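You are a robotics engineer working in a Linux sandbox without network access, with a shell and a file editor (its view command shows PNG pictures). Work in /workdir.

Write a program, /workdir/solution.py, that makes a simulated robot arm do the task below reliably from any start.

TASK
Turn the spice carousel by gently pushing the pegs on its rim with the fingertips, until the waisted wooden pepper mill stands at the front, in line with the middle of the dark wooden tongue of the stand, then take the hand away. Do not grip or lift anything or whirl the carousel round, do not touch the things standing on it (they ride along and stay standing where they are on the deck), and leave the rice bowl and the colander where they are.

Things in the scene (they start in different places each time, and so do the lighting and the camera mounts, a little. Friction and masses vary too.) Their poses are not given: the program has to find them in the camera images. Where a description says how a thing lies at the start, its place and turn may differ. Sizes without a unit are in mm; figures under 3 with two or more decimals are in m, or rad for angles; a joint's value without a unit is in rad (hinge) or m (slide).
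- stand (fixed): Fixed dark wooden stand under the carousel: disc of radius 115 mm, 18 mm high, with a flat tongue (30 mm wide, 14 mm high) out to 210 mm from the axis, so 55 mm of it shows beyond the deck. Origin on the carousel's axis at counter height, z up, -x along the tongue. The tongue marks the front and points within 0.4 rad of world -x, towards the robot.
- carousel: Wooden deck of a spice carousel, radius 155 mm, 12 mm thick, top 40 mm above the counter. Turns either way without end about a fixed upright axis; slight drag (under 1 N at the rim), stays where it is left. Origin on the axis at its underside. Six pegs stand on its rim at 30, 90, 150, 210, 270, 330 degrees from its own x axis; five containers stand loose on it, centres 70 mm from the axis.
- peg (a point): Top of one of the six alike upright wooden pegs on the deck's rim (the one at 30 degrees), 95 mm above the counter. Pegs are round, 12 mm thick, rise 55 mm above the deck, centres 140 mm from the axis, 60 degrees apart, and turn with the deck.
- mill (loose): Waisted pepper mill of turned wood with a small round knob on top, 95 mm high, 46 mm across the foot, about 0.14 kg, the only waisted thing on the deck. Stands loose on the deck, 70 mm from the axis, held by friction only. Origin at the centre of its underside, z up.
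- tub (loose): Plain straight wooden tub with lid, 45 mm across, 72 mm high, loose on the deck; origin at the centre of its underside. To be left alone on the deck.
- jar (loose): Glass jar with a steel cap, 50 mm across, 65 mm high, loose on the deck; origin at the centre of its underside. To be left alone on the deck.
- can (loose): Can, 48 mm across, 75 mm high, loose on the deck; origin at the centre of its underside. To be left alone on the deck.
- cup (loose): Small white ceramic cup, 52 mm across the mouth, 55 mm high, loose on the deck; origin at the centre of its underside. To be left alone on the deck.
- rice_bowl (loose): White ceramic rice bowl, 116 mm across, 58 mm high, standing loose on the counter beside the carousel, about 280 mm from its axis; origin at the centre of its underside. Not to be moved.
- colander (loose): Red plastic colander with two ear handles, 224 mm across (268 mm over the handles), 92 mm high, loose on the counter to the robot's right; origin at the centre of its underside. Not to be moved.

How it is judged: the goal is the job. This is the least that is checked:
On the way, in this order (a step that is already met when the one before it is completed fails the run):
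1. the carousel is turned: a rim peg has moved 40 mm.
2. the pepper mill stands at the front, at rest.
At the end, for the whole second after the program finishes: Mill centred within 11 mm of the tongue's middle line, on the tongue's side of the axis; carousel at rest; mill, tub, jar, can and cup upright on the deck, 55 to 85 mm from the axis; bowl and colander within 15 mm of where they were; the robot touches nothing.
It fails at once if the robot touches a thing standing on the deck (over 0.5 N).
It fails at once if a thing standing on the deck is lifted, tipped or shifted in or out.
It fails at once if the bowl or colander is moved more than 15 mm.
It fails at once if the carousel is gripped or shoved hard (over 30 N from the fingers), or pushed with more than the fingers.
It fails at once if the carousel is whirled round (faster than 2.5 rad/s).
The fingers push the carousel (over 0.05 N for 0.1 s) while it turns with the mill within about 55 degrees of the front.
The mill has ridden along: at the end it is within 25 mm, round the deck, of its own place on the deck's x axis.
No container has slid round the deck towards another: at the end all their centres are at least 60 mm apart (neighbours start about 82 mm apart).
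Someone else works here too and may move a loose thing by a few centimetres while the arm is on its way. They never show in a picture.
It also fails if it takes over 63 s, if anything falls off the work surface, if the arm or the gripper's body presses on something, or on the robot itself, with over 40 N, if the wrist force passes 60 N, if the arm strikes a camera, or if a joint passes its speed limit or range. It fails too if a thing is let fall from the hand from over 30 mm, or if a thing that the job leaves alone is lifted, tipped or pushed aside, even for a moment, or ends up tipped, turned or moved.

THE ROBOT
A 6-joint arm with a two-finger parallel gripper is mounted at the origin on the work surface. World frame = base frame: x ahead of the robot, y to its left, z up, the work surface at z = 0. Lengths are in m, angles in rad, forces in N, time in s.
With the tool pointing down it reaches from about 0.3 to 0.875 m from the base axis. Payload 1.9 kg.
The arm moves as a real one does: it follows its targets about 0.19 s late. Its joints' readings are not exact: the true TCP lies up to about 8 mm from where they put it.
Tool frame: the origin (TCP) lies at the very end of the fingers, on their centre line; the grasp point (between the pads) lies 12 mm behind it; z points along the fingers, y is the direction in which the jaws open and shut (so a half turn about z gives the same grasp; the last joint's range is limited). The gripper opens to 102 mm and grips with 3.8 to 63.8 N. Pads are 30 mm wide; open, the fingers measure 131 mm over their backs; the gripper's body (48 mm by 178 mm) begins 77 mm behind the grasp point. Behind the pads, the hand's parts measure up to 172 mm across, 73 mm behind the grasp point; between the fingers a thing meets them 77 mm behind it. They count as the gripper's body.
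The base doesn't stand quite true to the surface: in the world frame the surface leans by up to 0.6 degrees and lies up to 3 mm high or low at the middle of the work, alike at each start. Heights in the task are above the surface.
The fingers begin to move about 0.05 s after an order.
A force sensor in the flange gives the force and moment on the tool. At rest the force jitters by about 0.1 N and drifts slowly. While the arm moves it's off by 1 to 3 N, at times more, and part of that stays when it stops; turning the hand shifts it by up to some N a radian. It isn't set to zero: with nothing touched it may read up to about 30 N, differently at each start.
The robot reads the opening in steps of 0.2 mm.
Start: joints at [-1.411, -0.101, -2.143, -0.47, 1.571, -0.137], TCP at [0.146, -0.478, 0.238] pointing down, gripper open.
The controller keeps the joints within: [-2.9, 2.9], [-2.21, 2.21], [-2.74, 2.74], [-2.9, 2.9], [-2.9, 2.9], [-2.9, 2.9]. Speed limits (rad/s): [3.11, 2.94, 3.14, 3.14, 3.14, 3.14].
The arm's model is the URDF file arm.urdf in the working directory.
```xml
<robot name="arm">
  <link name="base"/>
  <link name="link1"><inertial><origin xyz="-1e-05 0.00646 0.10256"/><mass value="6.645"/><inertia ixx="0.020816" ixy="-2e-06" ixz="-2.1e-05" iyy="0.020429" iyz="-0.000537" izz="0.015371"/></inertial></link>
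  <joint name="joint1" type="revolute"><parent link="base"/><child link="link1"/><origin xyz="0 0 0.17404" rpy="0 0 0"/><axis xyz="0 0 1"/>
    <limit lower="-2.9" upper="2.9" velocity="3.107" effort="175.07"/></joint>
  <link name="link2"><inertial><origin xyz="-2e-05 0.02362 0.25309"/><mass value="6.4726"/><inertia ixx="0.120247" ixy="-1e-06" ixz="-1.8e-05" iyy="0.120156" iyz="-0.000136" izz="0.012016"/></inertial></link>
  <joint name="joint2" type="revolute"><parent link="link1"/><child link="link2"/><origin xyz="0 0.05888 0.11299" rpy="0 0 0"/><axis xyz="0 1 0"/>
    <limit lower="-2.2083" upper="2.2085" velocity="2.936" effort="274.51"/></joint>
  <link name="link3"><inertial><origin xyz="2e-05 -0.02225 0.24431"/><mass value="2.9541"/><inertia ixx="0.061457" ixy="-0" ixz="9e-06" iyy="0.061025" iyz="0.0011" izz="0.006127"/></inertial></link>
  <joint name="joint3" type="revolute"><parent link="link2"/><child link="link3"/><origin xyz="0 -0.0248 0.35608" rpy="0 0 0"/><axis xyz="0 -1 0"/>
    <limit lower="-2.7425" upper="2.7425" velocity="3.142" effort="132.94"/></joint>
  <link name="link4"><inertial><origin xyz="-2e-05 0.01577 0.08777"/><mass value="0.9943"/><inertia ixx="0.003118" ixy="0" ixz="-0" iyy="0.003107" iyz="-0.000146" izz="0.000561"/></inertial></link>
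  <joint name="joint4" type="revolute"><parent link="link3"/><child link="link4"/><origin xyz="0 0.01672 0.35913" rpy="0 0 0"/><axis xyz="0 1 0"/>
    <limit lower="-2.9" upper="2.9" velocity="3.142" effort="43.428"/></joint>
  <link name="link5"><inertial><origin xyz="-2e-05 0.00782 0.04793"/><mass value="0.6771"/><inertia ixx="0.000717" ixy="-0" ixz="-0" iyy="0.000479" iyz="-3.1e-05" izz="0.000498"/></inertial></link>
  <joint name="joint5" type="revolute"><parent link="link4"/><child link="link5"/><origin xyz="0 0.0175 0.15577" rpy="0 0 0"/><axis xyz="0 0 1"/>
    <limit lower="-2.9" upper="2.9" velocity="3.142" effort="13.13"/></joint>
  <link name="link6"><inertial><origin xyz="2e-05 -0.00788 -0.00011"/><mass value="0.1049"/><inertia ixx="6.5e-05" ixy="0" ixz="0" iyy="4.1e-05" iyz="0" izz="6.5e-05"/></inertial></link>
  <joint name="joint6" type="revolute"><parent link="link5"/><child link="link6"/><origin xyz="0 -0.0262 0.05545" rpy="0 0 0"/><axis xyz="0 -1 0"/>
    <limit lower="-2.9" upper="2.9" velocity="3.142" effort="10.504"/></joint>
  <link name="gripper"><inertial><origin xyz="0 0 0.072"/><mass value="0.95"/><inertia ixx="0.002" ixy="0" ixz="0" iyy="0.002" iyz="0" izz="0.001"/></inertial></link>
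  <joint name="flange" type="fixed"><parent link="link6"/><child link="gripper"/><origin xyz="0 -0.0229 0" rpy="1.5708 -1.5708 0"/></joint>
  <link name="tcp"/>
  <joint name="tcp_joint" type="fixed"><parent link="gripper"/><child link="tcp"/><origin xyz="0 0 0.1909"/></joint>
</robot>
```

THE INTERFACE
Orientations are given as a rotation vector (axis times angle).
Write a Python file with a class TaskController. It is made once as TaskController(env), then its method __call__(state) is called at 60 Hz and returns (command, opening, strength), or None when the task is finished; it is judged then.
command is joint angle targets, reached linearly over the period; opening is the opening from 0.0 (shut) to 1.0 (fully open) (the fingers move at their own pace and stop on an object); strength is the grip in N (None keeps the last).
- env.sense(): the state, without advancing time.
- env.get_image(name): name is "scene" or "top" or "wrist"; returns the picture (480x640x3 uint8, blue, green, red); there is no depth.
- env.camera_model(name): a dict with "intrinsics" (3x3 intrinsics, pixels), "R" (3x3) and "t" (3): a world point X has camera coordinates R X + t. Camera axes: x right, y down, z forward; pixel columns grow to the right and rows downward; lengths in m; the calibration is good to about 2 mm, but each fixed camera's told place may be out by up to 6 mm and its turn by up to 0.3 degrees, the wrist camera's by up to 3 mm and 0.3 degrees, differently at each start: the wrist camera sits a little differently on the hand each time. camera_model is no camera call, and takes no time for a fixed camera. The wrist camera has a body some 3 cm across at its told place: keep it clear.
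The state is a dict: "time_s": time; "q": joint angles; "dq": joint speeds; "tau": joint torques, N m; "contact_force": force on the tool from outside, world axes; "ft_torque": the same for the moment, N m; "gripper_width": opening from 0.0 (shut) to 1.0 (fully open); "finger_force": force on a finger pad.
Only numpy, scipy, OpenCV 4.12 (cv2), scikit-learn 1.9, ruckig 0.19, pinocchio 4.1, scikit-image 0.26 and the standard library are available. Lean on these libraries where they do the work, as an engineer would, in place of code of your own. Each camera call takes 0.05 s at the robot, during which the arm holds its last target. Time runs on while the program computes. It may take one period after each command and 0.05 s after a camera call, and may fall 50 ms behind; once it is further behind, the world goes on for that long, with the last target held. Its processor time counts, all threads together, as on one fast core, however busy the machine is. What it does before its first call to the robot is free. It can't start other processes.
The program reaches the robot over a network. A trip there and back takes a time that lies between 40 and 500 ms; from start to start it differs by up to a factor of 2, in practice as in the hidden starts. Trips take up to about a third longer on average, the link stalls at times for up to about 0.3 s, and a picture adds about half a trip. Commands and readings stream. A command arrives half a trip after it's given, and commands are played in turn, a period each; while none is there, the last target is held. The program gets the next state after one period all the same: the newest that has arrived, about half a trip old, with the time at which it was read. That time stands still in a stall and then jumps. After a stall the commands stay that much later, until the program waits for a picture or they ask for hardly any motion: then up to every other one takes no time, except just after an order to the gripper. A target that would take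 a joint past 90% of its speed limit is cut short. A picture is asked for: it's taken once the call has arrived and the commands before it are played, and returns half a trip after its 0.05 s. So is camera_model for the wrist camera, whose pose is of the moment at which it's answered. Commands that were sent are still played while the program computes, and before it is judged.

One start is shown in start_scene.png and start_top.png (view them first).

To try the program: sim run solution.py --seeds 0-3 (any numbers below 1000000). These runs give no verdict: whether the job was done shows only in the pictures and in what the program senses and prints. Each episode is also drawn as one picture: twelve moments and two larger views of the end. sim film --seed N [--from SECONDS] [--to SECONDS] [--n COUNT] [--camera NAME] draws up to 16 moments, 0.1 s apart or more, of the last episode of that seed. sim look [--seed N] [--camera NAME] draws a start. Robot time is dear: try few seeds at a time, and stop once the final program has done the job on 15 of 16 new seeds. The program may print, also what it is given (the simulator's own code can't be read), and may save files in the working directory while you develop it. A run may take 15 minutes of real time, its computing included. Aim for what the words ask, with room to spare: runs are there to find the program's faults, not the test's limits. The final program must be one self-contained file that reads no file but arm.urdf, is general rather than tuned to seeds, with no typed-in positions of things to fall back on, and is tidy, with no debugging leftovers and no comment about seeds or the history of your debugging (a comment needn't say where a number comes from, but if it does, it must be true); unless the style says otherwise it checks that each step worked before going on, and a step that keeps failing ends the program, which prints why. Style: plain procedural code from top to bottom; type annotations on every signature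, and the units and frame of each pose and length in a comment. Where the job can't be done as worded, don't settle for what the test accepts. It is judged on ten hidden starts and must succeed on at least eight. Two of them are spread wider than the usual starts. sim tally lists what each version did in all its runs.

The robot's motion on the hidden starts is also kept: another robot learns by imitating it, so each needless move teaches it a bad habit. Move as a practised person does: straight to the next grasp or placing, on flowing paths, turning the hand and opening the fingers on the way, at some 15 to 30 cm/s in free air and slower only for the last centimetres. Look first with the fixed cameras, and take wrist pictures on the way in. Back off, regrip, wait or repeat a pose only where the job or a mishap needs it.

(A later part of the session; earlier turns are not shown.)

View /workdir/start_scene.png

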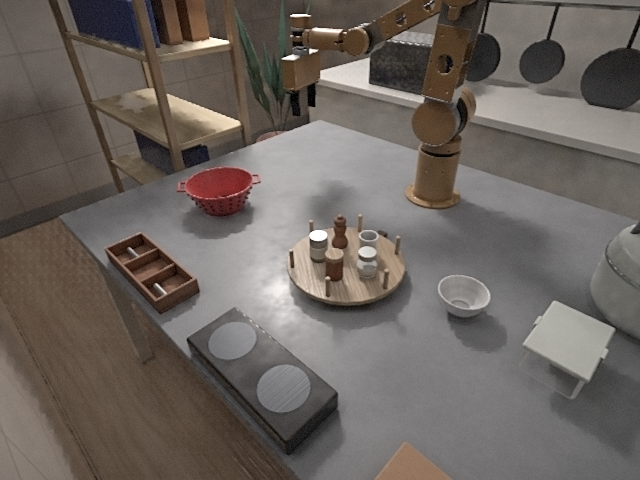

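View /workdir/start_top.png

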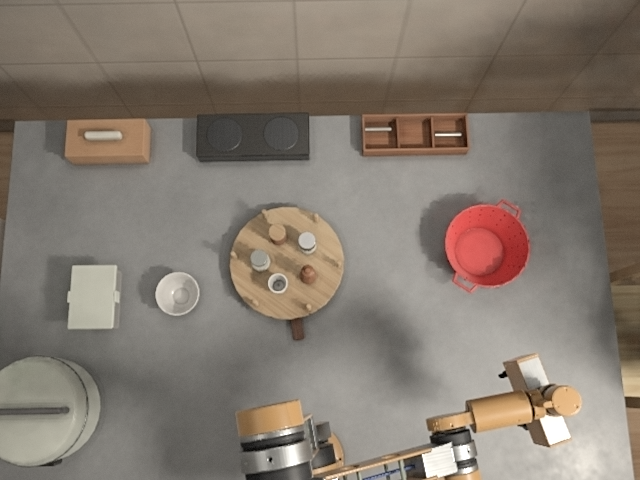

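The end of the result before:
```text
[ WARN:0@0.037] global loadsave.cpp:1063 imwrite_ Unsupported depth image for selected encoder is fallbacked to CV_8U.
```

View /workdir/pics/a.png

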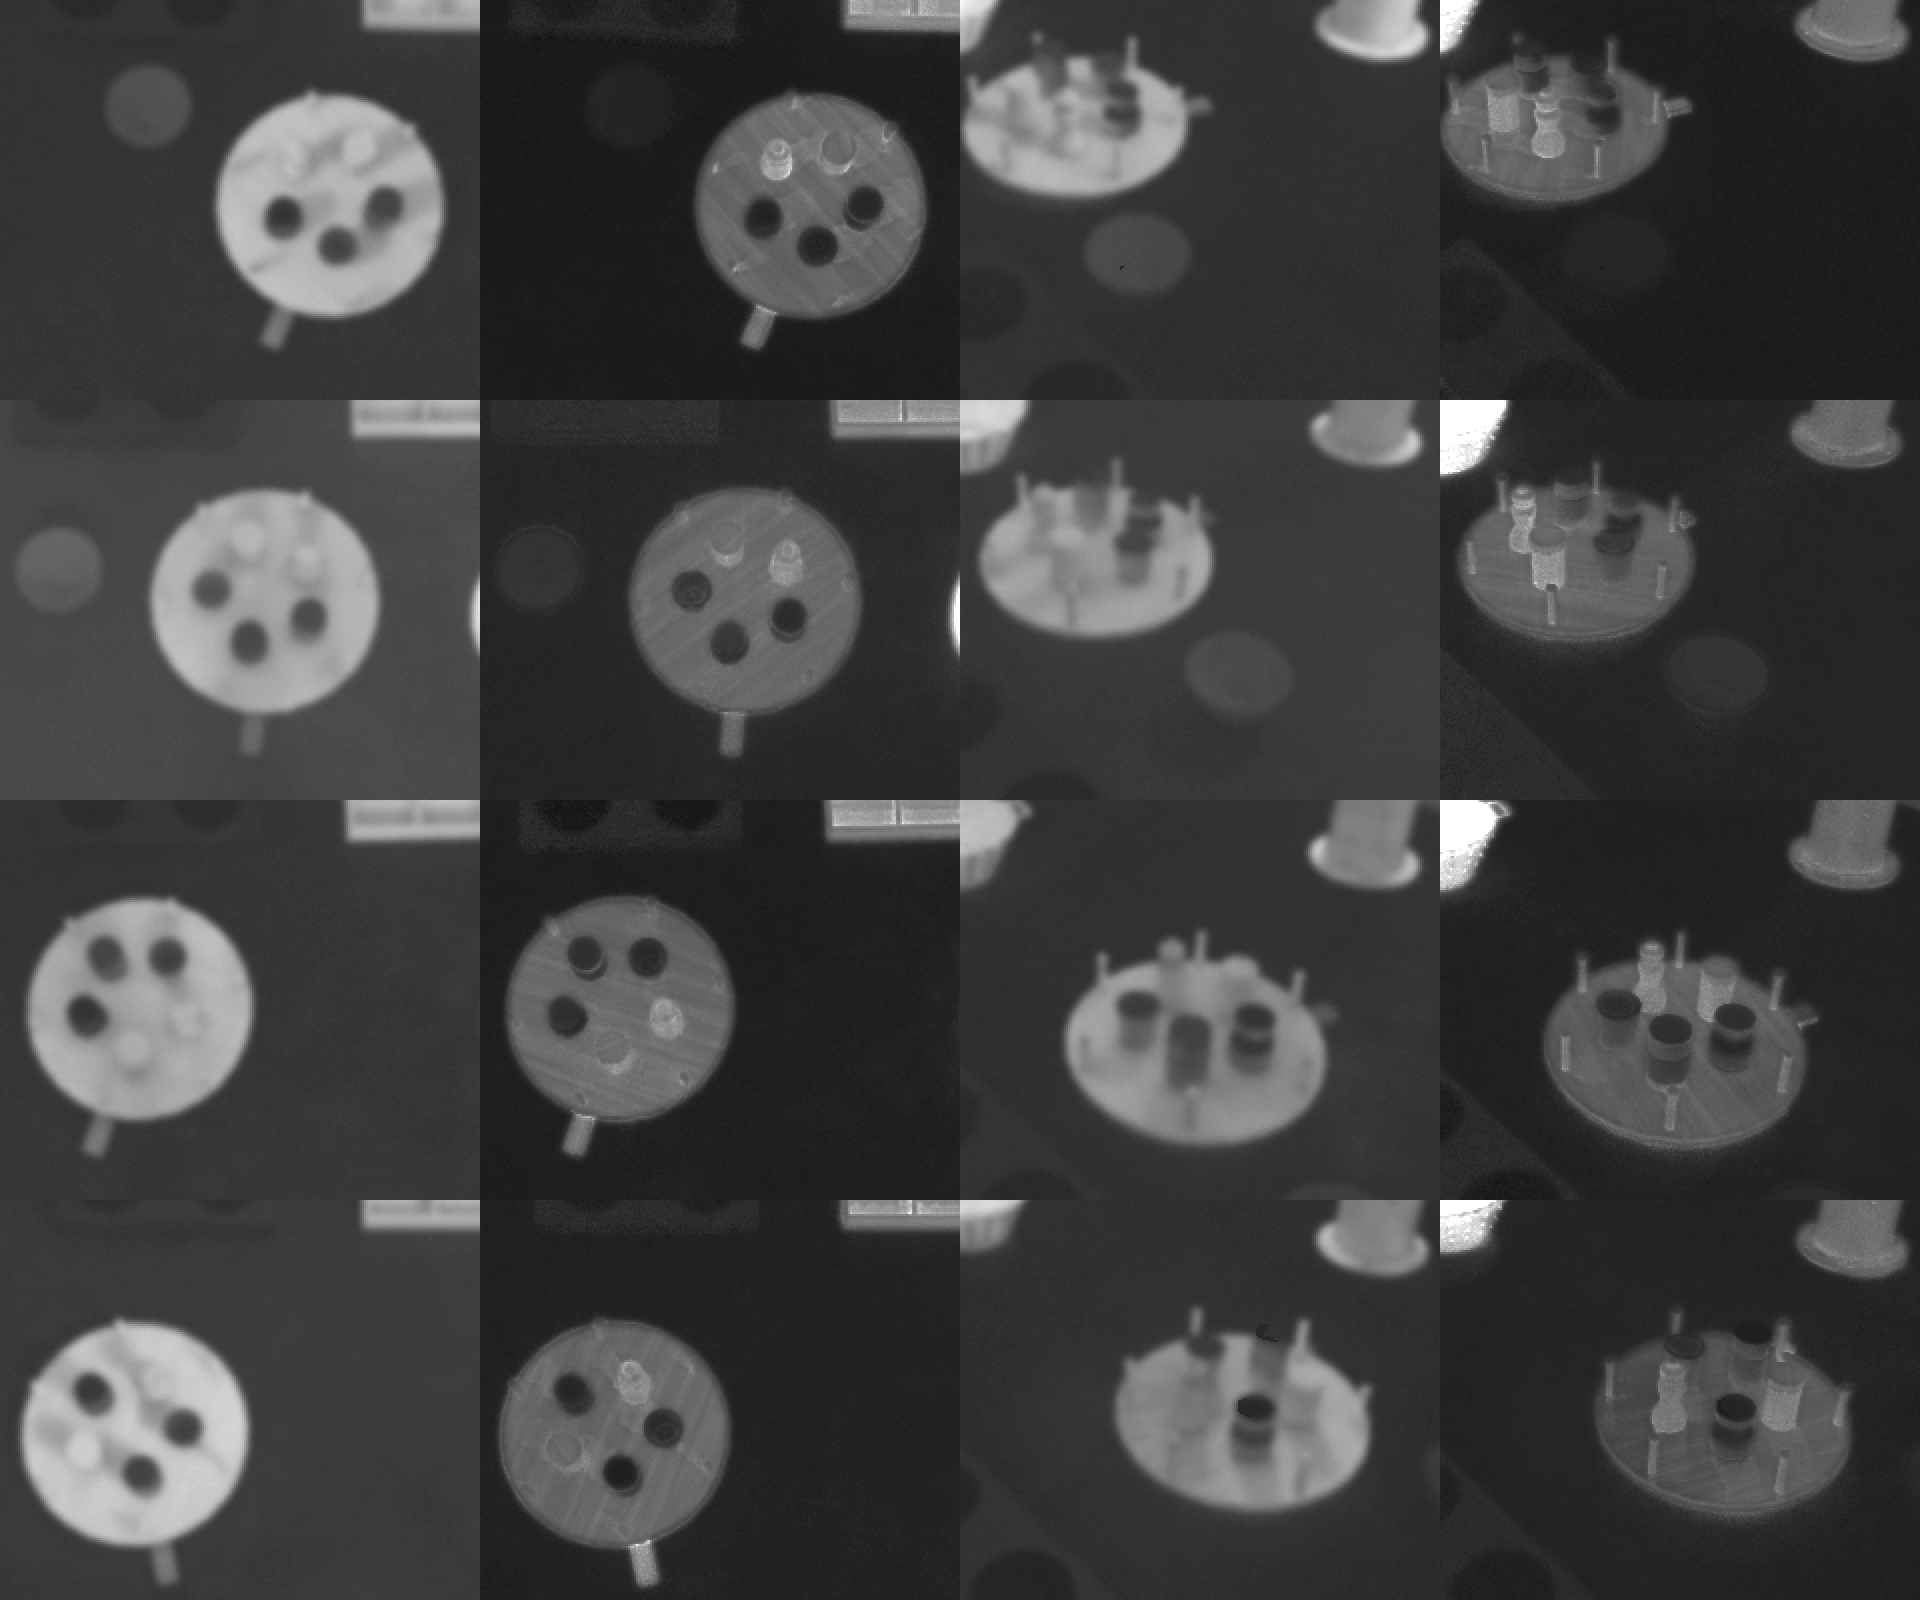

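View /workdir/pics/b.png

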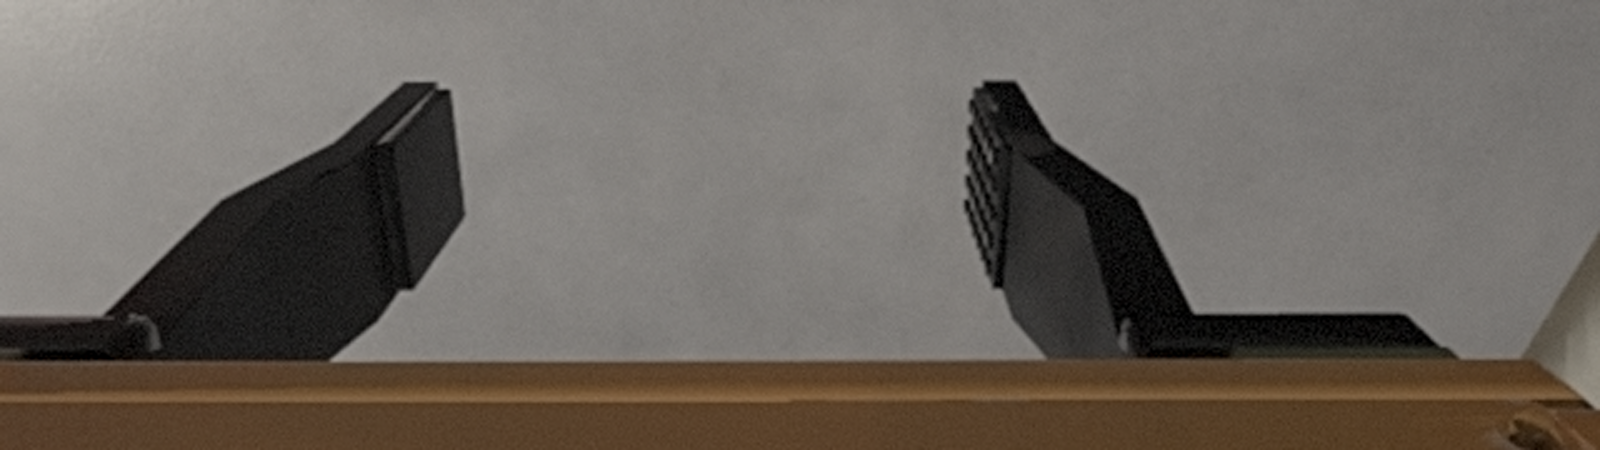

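```bash
cd /workdir; cat > solution.py <<'E'
"""Turn the spice carousel by a rim peg until the pepper mill stands over the stand's tongue.

The fixed cameras find the deck, the tongue and the mill. The shut fingers go to a gap between two
pegs, where one wrist picture places the deck and its pegs relative to the hand. The back of a
fingertip then leads one peg round in a single stroke, the hand leaves, and the fixed cameras check.

Lengths are in m, angles in rad, times in s, forces in N. Points are in the world frame unless a
comment says otherwise. A "pose" is (x, y, z, yaw) of the TCP in the world frame with the tool
pointing down; yaw is the heading of the tool's x axis. A "bearing" is an angle about the carousel's
axis, counted from world +x towards +y. An "axis" is the centre of the deck's top face.
"""
from typing import Any, Generator, NamedTuple, Optional

import cv2
import numpy as np
import pinocchio as pin
import ruckig
from scipy.interpolate import BPoly
from scipy.ndimage import gaussian_filter1d, map_coordinates
from scipy.optimize import least_squares

# The carousel (m; radii from its axis, heights above the deck's top unless said otherwise).
DECK_TOP = 0.040  # above the counter
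DECK_RADIUS = 0.155
DECK_THICKNESS = 0.012
TONGUE_TOP = -0.026
TONGUE_HALF_WIDTH = 0.015
PEG_RING = 0.140
PEG_RADIUS = 0.006
PEG_HEIGHT = 0.055
PEG_PITCH = np.pi / 3  # rad
MILL_RING = 0.070
# The mill's outline as (height above its foot, radius), m.
MILL_OUTLINE = np.array([(0.0, 0.022), (0.012, 0.023), (0.028, 0.019), (0.043, 0.014), (0.060, 0.018),
                         (0.078, 0.018), (0.086, 0.010), (0.094, 0.005)])

# The hand: boxes round the shut fingers and the body as (half x, half y, z of the lower face), tool frame, m.
HAND_BOXES = ((0.020, 0.020, 0.004), (0.030, 0.095, -0.070))
FINGER_THICKNESS = 0.010  # m, from the TCP to the back of a shut fingertip

# The motion (heights of the TCP above the deck's top).
HOVER_HEIGHT = 0.140  # m, well over the mill
PUSH_HEIGHT = 0.033  # m, on the upper half of a peg
PARK_HEIGHT = 0.170  # m
PARK_OFFSET = 0.230  # m, sideways from the axis, where the arm hides the mill from neither fixed camera
RUN_UP = 0.050  # m along the peg ring, from where the fingers come down to where they meet the peg
TOUCH_ZONE = 0.008  # m along the peg ring, either side of the expected touch
TRAVEL_SPEED, DIVE_SPEED, TOUCH_SPEED, PUSH_SPEED = 0.28, 0.18, 0.045, 0.125  # m/s
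TRAVEL_ACCEL = 0.6  # m/s^2
PUSH_ACCEL = 0.15  # m/s^2, so low that the deck's drag keeps the peg on the finger while slowing
YAW_LEVER = 0.2  # m of travel that take as long as one rad of turning the hand
JOINT_MARGIN = 0.12  # rad
PERIOD = 1 / 60  # s
SETTLE_TIME = 0.1  # s
JAM_FORCE = 10.0  # N

TOLERANCE = 0.005  # m, of the mill from the tongue's middle line
MAX_STROKES = 3
MAX_LOOKS = 3

ARM = pin.buildModelFromUrdf("arm.urdf")
ARM_DATA = ARM.createData()
TCP = ARM.getFrameId("tcp")
cv2.setNumThreads(1)

Command = tuple[np.ndarray, float, Optional[float]]  # joint targets (rad), opening (0 to 1), grip (N)
State = dict[str, Any]


class Failure(Exception):
    """A step did not work; the message says why."""


class View(NamedTuple):
    """One picture with its camera. The maps are NaN where the robot's own hand is in the way."""
    intrinsics: np.ndarray  # 3x3, pixels
    camera: pin.SE3  # camera frame in the world frame, m
    light: np.ndarray  # log brightness
    wood: np.ndarray  # red minus blue: high on the deck, near zero on the counter
    red: np.ndarray  # log of red over green: the mill and the tongue stand out


class Layout(NamedTuple):
    """The carousel as seen by the fixed cameras."""
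    axes: list[np.ndarray]  # the axis as each camera (top, scene) places it, world frame, m
    front: float  # bearing of the tongue, rad
    mill: float  # bearing of the mill, rad
    mill_ring: float  # distance of the mill from the axis, m
    peg: float  # bearing of one of the pegs, rad


class Stroke(NamedTuple):
    """One push of one peg."""
    axis: np.ndarray  # world frame, m
    peg: float  # bearing of the peg before the push, rad
    sense: float  # +1 anticlockwise, -1 clockwise, seen from above
    sweep: float  # angle to turn through, rad
    twist: float  # the hand's yaw minus its bearing, a multiple of pi, rad


# ---------------------------------------------------------------- geometry

def wrap(angle: float, period: float = 2 * np.pi) -> float:
    """The equivalent angle (rad) nearest to zero."""
    return (angle + period / 2) % period - period / 2


def polar(radius: Any, bearing: Any, height: Any = 0.0) -> np.ndarray:
    """Offsets (..., 3) from the axis in world axes (m); the arguments broadcast."""
    return np.stack(np.broadcast_arrays(radius * np.cos(bearing), radius * np.sin(bearing), height), axis=-1)


def project(intrinsics: np.ndarray, camera: pin.SE3, points: np.ndarray) -> np.ndarray:
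    """Pixels (..., 2) of points (..., 3), given in m in the same frame as the camera's pose."""
    rays = (points - camera.translation) @ camera.rotation @ intrinsics.T
    return rays[..., :2] / rays[..., 2:]


def sample(view: View, image: np.ndarray, points: np.ndarray) -> np.ndarray:
    """Values of one of the view's maps at world points (..., 3; m); NaN outside the picture."""
    pixels = project(view.intrinsics, view.camera, points)
    return map_coordinates(image, [pixels[..., 1], pixels[..., 0]], order=1, cval=np.nan)


# ---------------------------------------------------------------- seeing

def make_view(picture: np.ndarray, intrinsics: np.ndarray, camera: pin.SE3) -> View:
    """Colour maps of a picture taken from a camera pose (world frame, m)."""
    blue, green, red = cv2.split(picture.astype(np.float32) + 8.0)
    return View(intrinsics, camera, np.log(blue + green + red), red - blue, np.log(red / green))


def read_camera(env: Any, name: str) -> tuple[np.ndarray, pin.SE3]:
    """A camera's intrinsics (pixels) and its pose in the world frame (m)."""
    model = env.camera_model(name)
    return np.array(model["intrinsics"]), pin.SE3(np.array(model["R"]), np.array(model["t"])).inverse()


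def wrist_view(env: Any, intrinsics: np.ndarray, mount: pin.SE3) -> View:
    """A wrist picture with the hand blanked out; mount is the camera's pose in the tool frame (m)."""
    picture = env.get_image("wrist")
    view = make_view(picture, intrinsics, tcp_frame(env.sense()["q"]) * mount)
    hand = np.zeros(picture.shape[:2], np.uint8)
    for half_x, half_y, low in HAND_BOXES:
        corners = np.array([(x, y, z) for x in (-half_x, half_x) for y in (-half_y, half_y) for z in (low, -0.1)])
        cv2.fillConvexPoly(hand, cv2.convexHull(project(intrinsics, mount, corners).astype(np.int32)), 1)
    for image in (view.light, view.wood, view.red):
        image[hand > 0] = np.nan
    return view


def find_deck(view: View) -> np.ndarray:
    """Rough axis (world frame, m): the middle of the best deck-sized wooden disc within the arm's reach."""
    cell = 0.005  # m
    x, y = np.meshgrid(np.arange(0.15, 1.0, cell), np.arange(-0.6, 0.6, cell))
    grid = np.stack([x, y, np.full_like(x, DECK_TOP)], axis=-1)
    wood = np.nan_to_num(sample(view, view.wood, grid))
    wood = np.clip(wood - np.median(wood), 0, 30)
    span = np.arange(-38, 39) * cell
    beyond = np.hypot(*np.meshgrid(span, span)) - DECK_RADIUS
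    inside, outside = (beyond > -0.03) & (beyond < 0), (beyond > 0) & (beyond < 0.03)
    score = cv2.filter2D(wood, -1, inside / inside.sum() - outside / outside.sum(), borderType=cv2.BORDER_CONSTANT)
    return grid.reshape(-1, 3)[score.argmax()]


def fit_rim(view: View, axis: np.ndarray, free_height: bool) -> np.ndarray:
    """Axis (world frame, m) refined on the deck's outline; only a near camera can tell its height."""
    bearings = np.linspace(-np.pi, np.pi, 120, endpoint=False)
    eye = view.camera.translation
    free = 3 if free_height else 2
    for reach in (0.030, 0.008):  # m, searched either side of the expected rim
        offsets = np.arange(-reach, reach, 0.0005)
        # Where the camera sees the deck's side, the outline is the lower edge.
        drop = np.where(polar(1.0, bearings) @ (eye - axis) > DECK_RADIUS, -DECK_THICKNESS, 0.0)
        points = axis + polar(DECK_RADIUS + offsets, bearings[:, None], drop[:, None])
        fall = -gaussian_filter1d(sample(view, view.wood, points), 3.0, axis=1, order=1, mode="nearest")
        fall = np.nan_to_num(fall)
        seen = fall.max(axis=1) > 0.4 * np.percentile(fall.max(axis=1), 85)
        if seen.sum() < 25:
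            raise Failure("the deck's rim is not in sight")
        # Of the strong edges along a spoke the rim is the outermost.
        peaks = (fall[:, 1:-1] > fall[:, :-2]) & (fall[:, 1:-1] >= fall[:, 2:])
        peaks &= fall[:, 1:-1] > 0.6 * fall.max(axis=1, keepdims=True)
        seen &= peaks.any(axis=1)
        rays = points[seen, len(offsets) - 2 - peaks[seen, ::-1].argmax(axis=1)] - eye

        def misses(shift: np.ndarray) -> np.ndarray:
            """Distances (m) of the edge points from the rim of a deck moved by shift (m)."""
            moved = axis + np.pad(shift, (0, 3 - free))
            hits = eye + rays * ((moved[2] + drop[seen] - eye[2]) / rays[:, 2])[:, None]
            return np.linalg.norm((hits - moved)[:, :2], axis=1) - DECK_RADIUS

        fit = least_squares(misses, np.zeros(free), loss="cauchy", f_scale=reach / 10, x_scale=0.01)
        axis = axis + np.pad(fit.x, (0, 3 - free))
    if (np.abs(fit.fun) < 0.002).sum() < 25:
        raise Failure("the outline in the picture is not the deck's")
    return axis


def find_tongue(view: View, axis: np.ndarray) -> float:
    """Bearing (rad) of the tongue: a strip redder than the counter on both sides of it."""
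    bearings = np.pi + np.arange(-0.8, 0.8, 0.002)
    along = np.linspace(0.170, 0.203, 12)[:, None, None]  # m from the axis
    across = TONGUE_HALF_WIDTH * np.linspace(-1.95, 1.95, 40)  # m from the middle line
    points = axis + polar(along, bearings, TONGUE_TOP) + polar(across[:, None], bearings + np.pi / 2)
    profile = sample(view, view.red, points).mean(axis=0)
    strip = np.abs(across) < TONGUE_HALF_WIDTH
    score = np.nan_to_num(profile[strip].mean(axis=0) - profile[~strip].mean(axis=0))
    if score.max() < 0.04:
        raise Failure("the tongue is not in sight")
    crest = np.clip(score - 0.7 * score.max(), 0, None)
    return float(np.average(bearings, weights=crest))


def mill_likeness(view: View, shape_at: np.ndarray, feet: np.ndarray) -> np.ndarray:
    """How much redder the mill's silhouette is than its surroundings, for each foot (..., 3).

    The silhouette is that of a mill standing at shape_at. All points are in the world frame (m).
    """
    half, zoom = 48, 4  # half size of the kernel (pixels) and how finely it is drawn
    rings = shape_at + polar(MILL_OUTLINE[:, 1:], np.linspace(0, 2 * np.pi, 24), MILL_OUTLINE[:, :1])
    pixels = project(view.intrinsics, view.camera, rings) - project(view.intrinsics, view.camera, shape_at)
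    pixels = np.round((pixels + half + 0.5) * zoom - 0.5).astype(np.int32)
    size = 2 * half + 1
    shape = np.zeros((size * zoom, size * zoom), np.uint8)
    for lower, upper in zip(pixels, pixels[1:]):
        cv2.fillConvexPoly(shape, cv2.convexHull(np.vstack([lower, upper])), 255)
    halo = cv2.dilate(shape, cv2.getStructuringElement(cv2.MORPH_ELLIPSE, (6 * zoom + 1,) * 2)) - shape
    kernel = cv2.resize(shape / shape.sum() - halo / halo.sum(), (size, size), interpolation=cv2.INTER_AREA)
    # Grey things count as deck, or they would make whatever stands beside them look red.
    deck = np.nanmedian(sample(view, view.red, feet))
    redness = np.clip(view.red, deck, deck + 0.3)
    return np.nan_to_num(sample(view, cv2.filter2D(redness, -1, kernel * zoom ** 2), feet))


def find_mill(views: list[View], axes: list[np.ndarray]) -> tuple[float, float]:
    """The mill's bearing (rad) and distance from the axis (m), from all views together."""
    bearings, radii = np.meshgrid(np.arange(-np.pi, np.pi, 0.005), MILL_RING + np.arange(-0.02, 0.02, 0.001))
    feet = polar(radii, bearings)
    foot = np.zeros(3)  # offset from the axis, m
    for _ in range(2):  # the second round draws the silhouette where the first found the mill
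        score = np.mean([mill_likeness(view, axis + foot, axis + feet) for view, axis in zip(views, axes)], axis=0)
        foot = feet.reshape(-1, 3)[score.argmax()]
    rival = score[np.linalg.norm(feet - foot, axis=-1) > 0.05].max()
    if score.max() < max(0.03, 1.15 * rival):
        raise Failure("the mill cannot be told from the other things on the deck")
    return float(bearings.flat[score.argmax()]), float(radii.flat[score.argmax()])


def find_peg(view: View, axis: np.ndarray, near: float) -> float:
    """Bearing (rad) of the peg nearest to a bearing: where six upright rods best match the picture's edges."""
    phases = near + np.linspace(-0.5, 0.5, 240, endpoint=False) * PEG_PITCH
    heights = np.linspace(0.15, 1.0, 12)[:, None, None] * PEG_HEIGHT
    rods = axis + polar(PEG_RING, phases + PEG_PITCH * np.arange(6)[:, None], heights)
    sight = rods - view.camera.translation
    side = polar(1.0, np.arctan2(sight[..., 1], sight[..., 0]) + np.pi / 2)
    step = 1.2 * np.linalg.norm(sight, axis=-1, keepdims=True) / view.intrinsics[0, 0]  # m, about a pixel
    edges = [np.abs(sample(view, view.light, rods + sign * side * (PEG_RADIUS + step))
                    - sample(view, view.light, rods + sign * side * (PEG_RADIUS - step))) for sign in (-1, 1)]
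    edges = np.sqrt(np.clip(edges, 0, 0.4))
    score = gaussian_filter1d(np.nanmean(edges, axis=(0, 1, 2)), 1.5, mode="wrap")
    if not score.max() > 1.3 * np.median(score):
        raise Failure("the pegs are not in sight")
    return float(phases[score.argmax()])


def survey(env: Any, known: Optional[Layout]) -> Layout:
    """Look with both fixed cameras. The stand is fixed, so what is known of it is kept."""
    for attempt in range(MAX_LOOKS):
        views = [make_view(env.get_image(name), *read_camera(env, name)) for name in ("top", "scene")]
        try:
            if known is None:
                rough = find_deck(views[0])
                axes = [fit_rim(view, rough, False) for view in views]
                front = find_tongue(views[0], axes[0])
            else:
                axes, front = known.axes, known.front
            mill, mill_ring = find_mill(views, axes)
            return Layout(axes, front, mill, mill_ring, find_peg(views[1], axes[1], mill + PEG_PITCH / 2))
        except Failure as failure:
            reason = failure
    raise reason


def refine(env: Any, intrinsics: np.ndarray, mount: pin.SE3, stroke: Stroke) -> Stroke:
    """The stroke corrected by a wrist picture, which shares the errors of the arm's own readings."""
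    for attempt in range(MAX_LOOKS):
        view = wrist_view(env, intrinsics, mount)
        try:
            axis = fit_rim(view, stroke.axis, True)
            if np.linalg.norm(axis - stroke.axis) > 0.035:
                raise Failure("the wrist camera and the fixed cameras disagree on where the deck is")
            peg = find_peg(view, axis, stroke.peg)
            return stroke._replace(axis=axis, peg=peg, sweep=max(stroke.sweep - stroke.sense * (peg - stroke.peg), 0.0))
        except Failure as failure:
            reason = failure
    raise reason


# ---------------------------------------------------------------- planning

def tcp_frame(q: np.ndarray) -> pin.SE3:
    """The tool frame in the world frame (m) for joint angles q (rad)."""
    pin.framesForwardKinematics(ARM, ARM_DATA, np.asarray(q))
    return ARM_DATA.oMf[TCP].copy()


def tcp_pose(q: np.ndarray) -> np.ndarray:
    """The pose for joint angles q (rad). With the tool down, the first and last joint set the yaw."""
    return np.append(tcp_frame(q).translation, q[0] - q[5])


def solve_joints(q: np.ndarray, pose: np.ndarray) -> np.ndarray:
    """Joint angles (rad) for a pose, on the same branch as the nearby angles q."""
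    goal = pin.SE3(pin.rpy.rpyToMatrix(np.pi, 0.0, pose[3]), pose[:3].copy())
    for _ in range(12):
        error = pin.log6(tcp_frame(q).actInv(goal)).vector
        if np.abs(error).max() < 1e-5:
            return q
        q = q + np.linalg.solve(pin.computeFrameJacobian(ARM, ARM_DATA, q, TCP), error)
    raise Failure("a pose is out of the arm's reach")


def within_reach(q: np.ndarray, poses: np.ndarray) -> bool:
    """Whether the arm can pass from joint angles q (rad) through the poses, clear of its limits."""
    for pose in poses:
        try:
            q = solve_joints(q, pose)
        except Failure:
            return False
        elbow_straight = abs(q[2]) < 0.6
        if elbow_straight or (np.abs(q) > ARM.upperPositionLimit - JOINT_MARGIN).any():
            return False
    return True


def stroke_pose(stroke: Stroke, travel: Any, height: float, radius: float = PEG_RING) -> np.ndarray:
    """Poses with a finger's back square to the peg ring, travel (m along the ring) past the first touch."""
    bearing = stroke.peg + stroke.sense * (np.asarray(travel) - FINGER_THICKNESS - PEG_RADIUS) / PEG_RING
    return np.concatenate([stroke.axis + polar(radius, bearing, height), (bearing + stroke.twist)[..., None]], axis=-1)


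def curve(*controls: np.ndarray) -> np.ndarray:
    """Poses along the Bezier curve with these control poses."""
    return BPoly(np.array(controls)[:, None], [0.0, 1.0])(np.linspace(0.0, 1.0, 100))


def distances(path: np.ndarray, yaw_lever: float) -> np.ndarray:
    """Distance (m) along a path of poses, one rad of yaw counting as at least yaw_lever (m)."""
    steps = np.diff(path, axis=0)
    return np.append(0.0, np.cumsum(np.maximum(np.linalg.norm(steps[:, :3], axis=1), yaw_lever * np.abs(steps[:, 3]))))


def approach_path(start: np.ndarray, stroke: Stroke) -> np.ndarray:
    """Poses from the start pose straight to above the gap behind the peg."""
    return curve(start, stroke_pose(stroke, -RUN_UP, HOVER_HEIGHT))


def dive_path(start: np.ndarray, stroke: Stroke) -> np.ndarray:
    """Poses down into the gap, curving on to the peg ring just short of the peg."""
    return curve(start, stroke_pose(stroke, -RUN_UP, HOVER_HEIGHT / 2), stroke_pose(stroke, -RUN_UP, PUSH_HEIGHT),
                 stroke_pose(stroke, -RUN_UP * 0.7, PUSH_HEIGHT), stroke_pose(stroke, -TOUCH_ZONE, PUSH_HEIGHT))


def push_path(stroke: Stroke) -> np.ndarray:
    """Poses round the peg ring until the mill is at the front."""
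    return stroke_pose(stroke, np.linspace(-TOUCH_ZONE, stroke.sweep * PEG_RING, 200), PUSH_HEIGHT)


def leave_path(start: np.ndarray, stroke: Stroke) -> np.ndarray:
    """Poses back off the peg, up out of the gap and over to the nearer side of the carousel."""
    outward = np.append(start[:2] - stroke.axis[:2], [0.0, 0.0])
    back = stroke.sense * np.array([outward[1], -outward[0], 0.0, 0.0]) / PEG_RING * 0.015
    left = polar(1.0, np.arctan2(stroke.axis[1], stroke.axis[0]) + np.pi / 2)  # as seen from the robot's base
    aside = outward[:3] @ left
    up = np.array([0.0, 0.0, stroke.axis[2] + PARK_HEIGHT - start[2], 0.0])
    park = start + up + np.append(left * (np.copysign(PARK_OFFSET, aside) - aside), 0.0)
    return curve(start, start + back + 0.1 * up, start + back + up, park)


def choose_stroke(q: np.ndarray, layout: Layout) -> Stroke:
    """The peg and the way round of the hand that need the least travel from joint angles q (rad)."""
    turn = wrap(layout.front - layout.mill)
    start = tcp_pose(q)
    options = []
    for peg in layout.peg + PEG_PITCH * np.arange(6):
        for half_turns in range(-2, 3):
            stroke = Stroke(np.mean(layout.axes, axis=0), wrap(peg), np.copysign(1.0, turn), abs(turn), half_turns * np.pi)
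            push = push_path(stroke)
            path = np.vstack([approach_path(start, stroke), push, leave_path(push[-1], stroke)])
            options.append((distances(path, YAW_LEVER)[-1], stroke, path))
    for _, stroke, path in sorted(options, key=lambda option: option[0]):
        if within_reach(q, path[::10]):
            return stroke
    raise Failure("no peg can be led round within the arm's reach")


def pace(path: np.ndarray, along: np.ndarray, stages: list[tuple[float, float, float, float]]) -> np.ndarray:
    """One pose per period along a path, whose poses lie at the distances along (m).

    Each stage is (distance at its end in m, top speed in m/s, speed at its end in m/s, acceleration in m/s^2).
    """
    planner, goal, now = ruckig.Ruckig(1, PERIOD), ruckig.InputParameter(1), ruckig.OutputParameter(1)
    goal.current_position, reached = [0.0], []
    for end, top_speed, end_speed, accel in stages:
        goal.target_position, goal.target_velocity = [end], [end_speed]
        goal.max_velocity, goal.max_acceleration, goal.max_jerk = [top_speed], [accel], [6 * accel]
        result = ruckig.Result.Working
        while result == ruckig.Result.Working:
            result = planner.update(goal, now)
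            now.pass_to_input(goal)
            reached.append(now.new_position[0])
    return np.column_stack([np.interp(reached, along, column) for column in path.T])


def travel_poses(path: np.ndarray) -> np.ndarray:
    """One pose per period for a move through free air, from rest to rest."""
    along = distances(path, YAW_LEVER)
    return pace(path, along, [(along[-1], TRAVEL_SPEED, 0.0, TRAVEL_ACCEL)])


def stroke_poses(start: np.ndarray, stroke: Stroke) -> np.ndarray:
    """One pose per period from the start pose: dive, meet the peg slowly, lead it round and ease to rest."""
    dive = dive_path(start, stroke)
    path = np.vstack([dive, push_path(stroke)[1:]])
    along = distances(path, 0.0)
    dive_end = along[len(dive) - 1]
    if along[-1] - dive_end < 4 * TOUCH_ZONE:  # a small correction stays slow throughout
        stages = [(dive_end - TOUCH_ZONE, DIVE_SPEED, TOUCH_SPEED, TRAVEL_ACCEL),
                  (along[-1], TOUCH_SPEED, 0.0, PUSH_ACCEL)]
    else:
        stages = [(dive_end, DIVE_SPEED, TOUCH_SPEED, TRAVEL_ACCEL),
                  (dive_end + 2 * TOUCH_ZONE, TOUCH_SPEED, TOUCH_SPEED, PUSH_ACCEL),
                  (along[-1], PUSH_SPEED, 0.0, PUSH_ACCEL)]
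    return pace(path, along, stages)


# ---------------------------------------------------------------- acting

def hold(q: np.ndarray, duration: float) -> Generator[Command, State, None]:
    """Keep the joint targets q (rad) for a duration (s), while the arm catches up with them."""
    for _ in range(round(duration / PERIOD)):
        yield q, 0.0, None


def follow(q: np.ndarray, poses: np.ndarray) -> Generator[Command, State, np.ndarray]:
    """Play one pose per period with the fingers shut; returns the last joint targets (rad)."""
    for pose in poses:
        q = solve_joints(q, pose)
        yield q, 0.0, None
    return q


def follow_gently(q: np.ndarray, poses: np.ndarray) -> Generator[Command, State, np.ndarray]:
    """Like follow, but retraces its last half second and stops if the hand meets something firm."""
    usual = None  # the force sensor's slowly wandering offset, world axes, N
    for index, pose in enumerate(poses):
        q = solve_joints(q, pose)
        force = np.array((yield q, 0.0, None)["contact_force"])
        usual = force if usual is None else usual + (force - usual) * PERIOD
        if np.linalg.norm(force - usual) > JAM_FORCE:
            print("The fingers met something firm: backing off.")
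            return (yield from follow(q, poses[index::-1][:round(0.5 / PERIOD)]))
    return q


def turn_carousel(env: Any) -> Generator[Command, State, None]:
    """The whole job: look, push, take the hand away, check, and push again only if the check asks for it."""
    q = np.array(env.sense()["q"])
    intrinsics, camera = read_camera(env, "wrist")
    mount = tcp_frame(q).actInv(camera)  # wrist camera in the tool frame, m
    layout = survey(env, None)
    for _ in range(MAX_STROKES):
        stroke = choose_stroke(q, layout)
        q = yield from follow(q, travel_poses(approach_path(tcp_pose(q), stroke)))
        yield from hold(q, SETTLE_TIME)
        if env.sense()["gripper_width"] > 0.05:
            raise Failure("the fingers did not shut")
        stroke = refine(env, intrinsics, mount, stroke)
        q = yield from follow_gently(q, stroke_poses(tcp_pose(q), stroke))
        q = yield from follow(q, travel_poses(leave_path(tcp_pose(q), stroke)))
        layout = survey(env, layout)
        miss = layout.mill_ring * wrap(layout.mill - layout.front)  # m round the deck
        print(f"The mill stands {miss * 1000:+.1f} mm from the tongue's middle line.")
        if abs(miss) < TOLERANCE:
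            return
    raise Failure(f"the mill is not at the front after {MAX_STROKES} pushes")


class TaskController:
    """Feeds the robot's states to the job and hands back its commands."""

    def __init__(self, env: Any) -> None:
        self.job = turn_carousel(env)
        self.started = False

    def __call__(self, state: State) -> Optional[Command]:
        try:
            command = self.job.send(state if self.started else None)
        except StopIteration:
            return None
        except Failure as failure:
            print(f"Giving up: {failure}.")
            return None
        self.started = True
        return command
E
cat > dev/off.py <<'E'
import sys,pickle,glob,time;sys.path.insert(0,'.')
from solution import *
np.set_printoptions(precision=4,suppress=True)
class Env:
    def __init__(s,d):s.d=d
    def get_image(s,n):return s.d[n][0]
    def camera_model(s,n):return s.d[n][1]
def draw(im,v,axis,front,mill,mr,peg,z=3,half=80):
    c=project(v.intrinsics,v.camera,axis+[0,0,.02]).astype(int)-half
    o=cv2.resize(im[c[1]:c[1]+2*half,c[0]:c[0]+2*half],None,fx=z,fy=z,interpolation=cv2.INTER_CUBIC)
    def P(p,col):
        for u in ((project(v.intrinsics,v.camera,p).reshape(-1,2)-c+.5)*z-.5): cv2.circle(o,tuple(np.round(u).astype(int)),1,col,-1)
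    P(axis+polar(.155,np.linspace(0,6.28,60)),(0,255,0))
    for s in(-1,1):P(axis+polar(np.linspace(.16,.21,5),front,TONGUE_TOP)+polar(s*.015,front+np.pi/2),(255,255,0))
    P(axis+polar(.14,peg+np.arange(6)*PEG_PITCH,np.array([[0],[.055]])),(255,0,0))
    f=axis+polar(mr,mill);d=f-v.camera.translation;b=np.arctan2(d[1],d[0])+np.pi/2
    for s in(-1,1):P(f+polar(s*MILL_OUTLINE[:,1],b,MILL_OUTLINE[:,0]),(0,255,255))
    return o
if __name__=='__main__':
  T=[[],[]]
  for f in sorted(glob.glob(sys.argv[1])):
    d=pickle.load(open(f,'rb'));e=Env(d);t=time.process_time()
    try:L=survey(e,None)
    except Failure as x: print(f,x);continue
    t1=time.process_time();s=choose_stroke(np.array(d['state']['q']),L);t2=time.process_time()
    V=[make_view(d[n][0],*read_camera(e,n)) for n in('top','scene')]
    print(f[5:10],L.axes[0][:2],(L.axes[1]-L.axes[0])[:2]*1000,'front %.1f turn %.1f r %.0f peg-mill %.1f toppeg %.1f | peg %.0f twist %.0f t %.2f %.2f'%(np.degrees(L.front-np.pi),np.degrees(wrap(L.front-L.mill)),L.mill_ring*1000,np.degrees(L.peg-L.mill),0,np.degrees(s.peg),np.degrees(s.twist),t1-t,t2-t1))
    for i,n in enumerate(('top','scene')):T[i].append(draw(d[n][0],V[i],L.axes[i],L.front,L.mill,L.mill_ring,L.peg))
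  for n,L in zip('ab',T):
    L=(L+[L[0]*0]*12)[:12];cv2.imwrite(f'pics/{n}.png',np.vstack([np.hstack(L[i:i+4]) for i in (0,4,8)]))
E
python3 dev/off.py 'data/s_*'
```

```text
s_00_ [0.5516 0.081 ] [-9.486  0.758] front -17.9 turn -54.3 r 71 peg-mill 29.5 toppeg 0.0 | peg -174 twist 180 t 0.26 0.01
s_01_ [0.5143 0.0353] [-0.2898  5.636 ] front 4.1 turn -82.4 r 71 peg-mill 31.7 toppeg 0.0 | peg 118 twist -180 t 0.22 0.01
s_02_ [0.5133 0.0177] [ 6.2988 -8.9491] front 20.9 turn -154.4 r 70 peg-mill 29.2 toppeg 0.0 | peg 85 twist 0 t 0.21 0.01
s_03_ [ 0.5584 -0.1257] [-6.0061 -4.6984] front -22.0 turn 116.5 r 70 peg-mill 33.2 toppeg 0.0 | peg -105 twist 0 t 0.20 0.01
s_04_ [ 0.5813 -0.0458] [-2.3334 -4.5032] front -5.6 turn -133.4 r 70 peg-mill 29.0 toppeg 0.0 | peg -143 twist 180 t 0.21 0.01
s_05_ [0.6224 0.0141] [-2.6466 -5.4864] front -9.3 turn -51.7 r 70 peg-mill 30.2 toppeg 0.0 | peg -167 twist 180 t 0.21 0.01
s_06_ [0.5764 0.1276] [-5.5601 -5.2958] front -18.7 turn -87.8 r 70 peg-mill 30.7 toppeg 0.0 | peg -140 twist 180 t 0.21 0.01
s_07_ [0.5717 0.0536] [-7.8375  1.5449] front -11.9 turn 88.8 r 69 peg-mill 28.0 toppeg 0.0 | peg -133 twist 180 t 0.21 0.01
s_08_ [0.5165 0.1439] [3.7167 0.8348] front 13.1 turn -144.4 r 69 peg-mill 30.0 toppeg 0.0 | peg 68 twist 0 t 0.21 0.02
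s_09_ [0.6051 0.0474] [-12.9022  -3.364 ] front 13.3 turn 65.3 r 69 peg-mill 32.0 toppeg 0.0 | peg -140 twist 0 t 0.20 0.01
s_10_ [0.6026 0.0082] [-0.5671 -3.6193] front -15.5 turn 84.9 r 70 peg-mill 30.0 toppeg 0.0 | peg -130 twist 180 t 0.20 0.01
s_11_ [ 0.5804 -0.0356] [ 5.7382 -7.3357] front -21.6 turn -76.0 r 68 peg-mill 30.5 toppeg 0.0 | peg -155 twist 180 t 0.20 0.01
```

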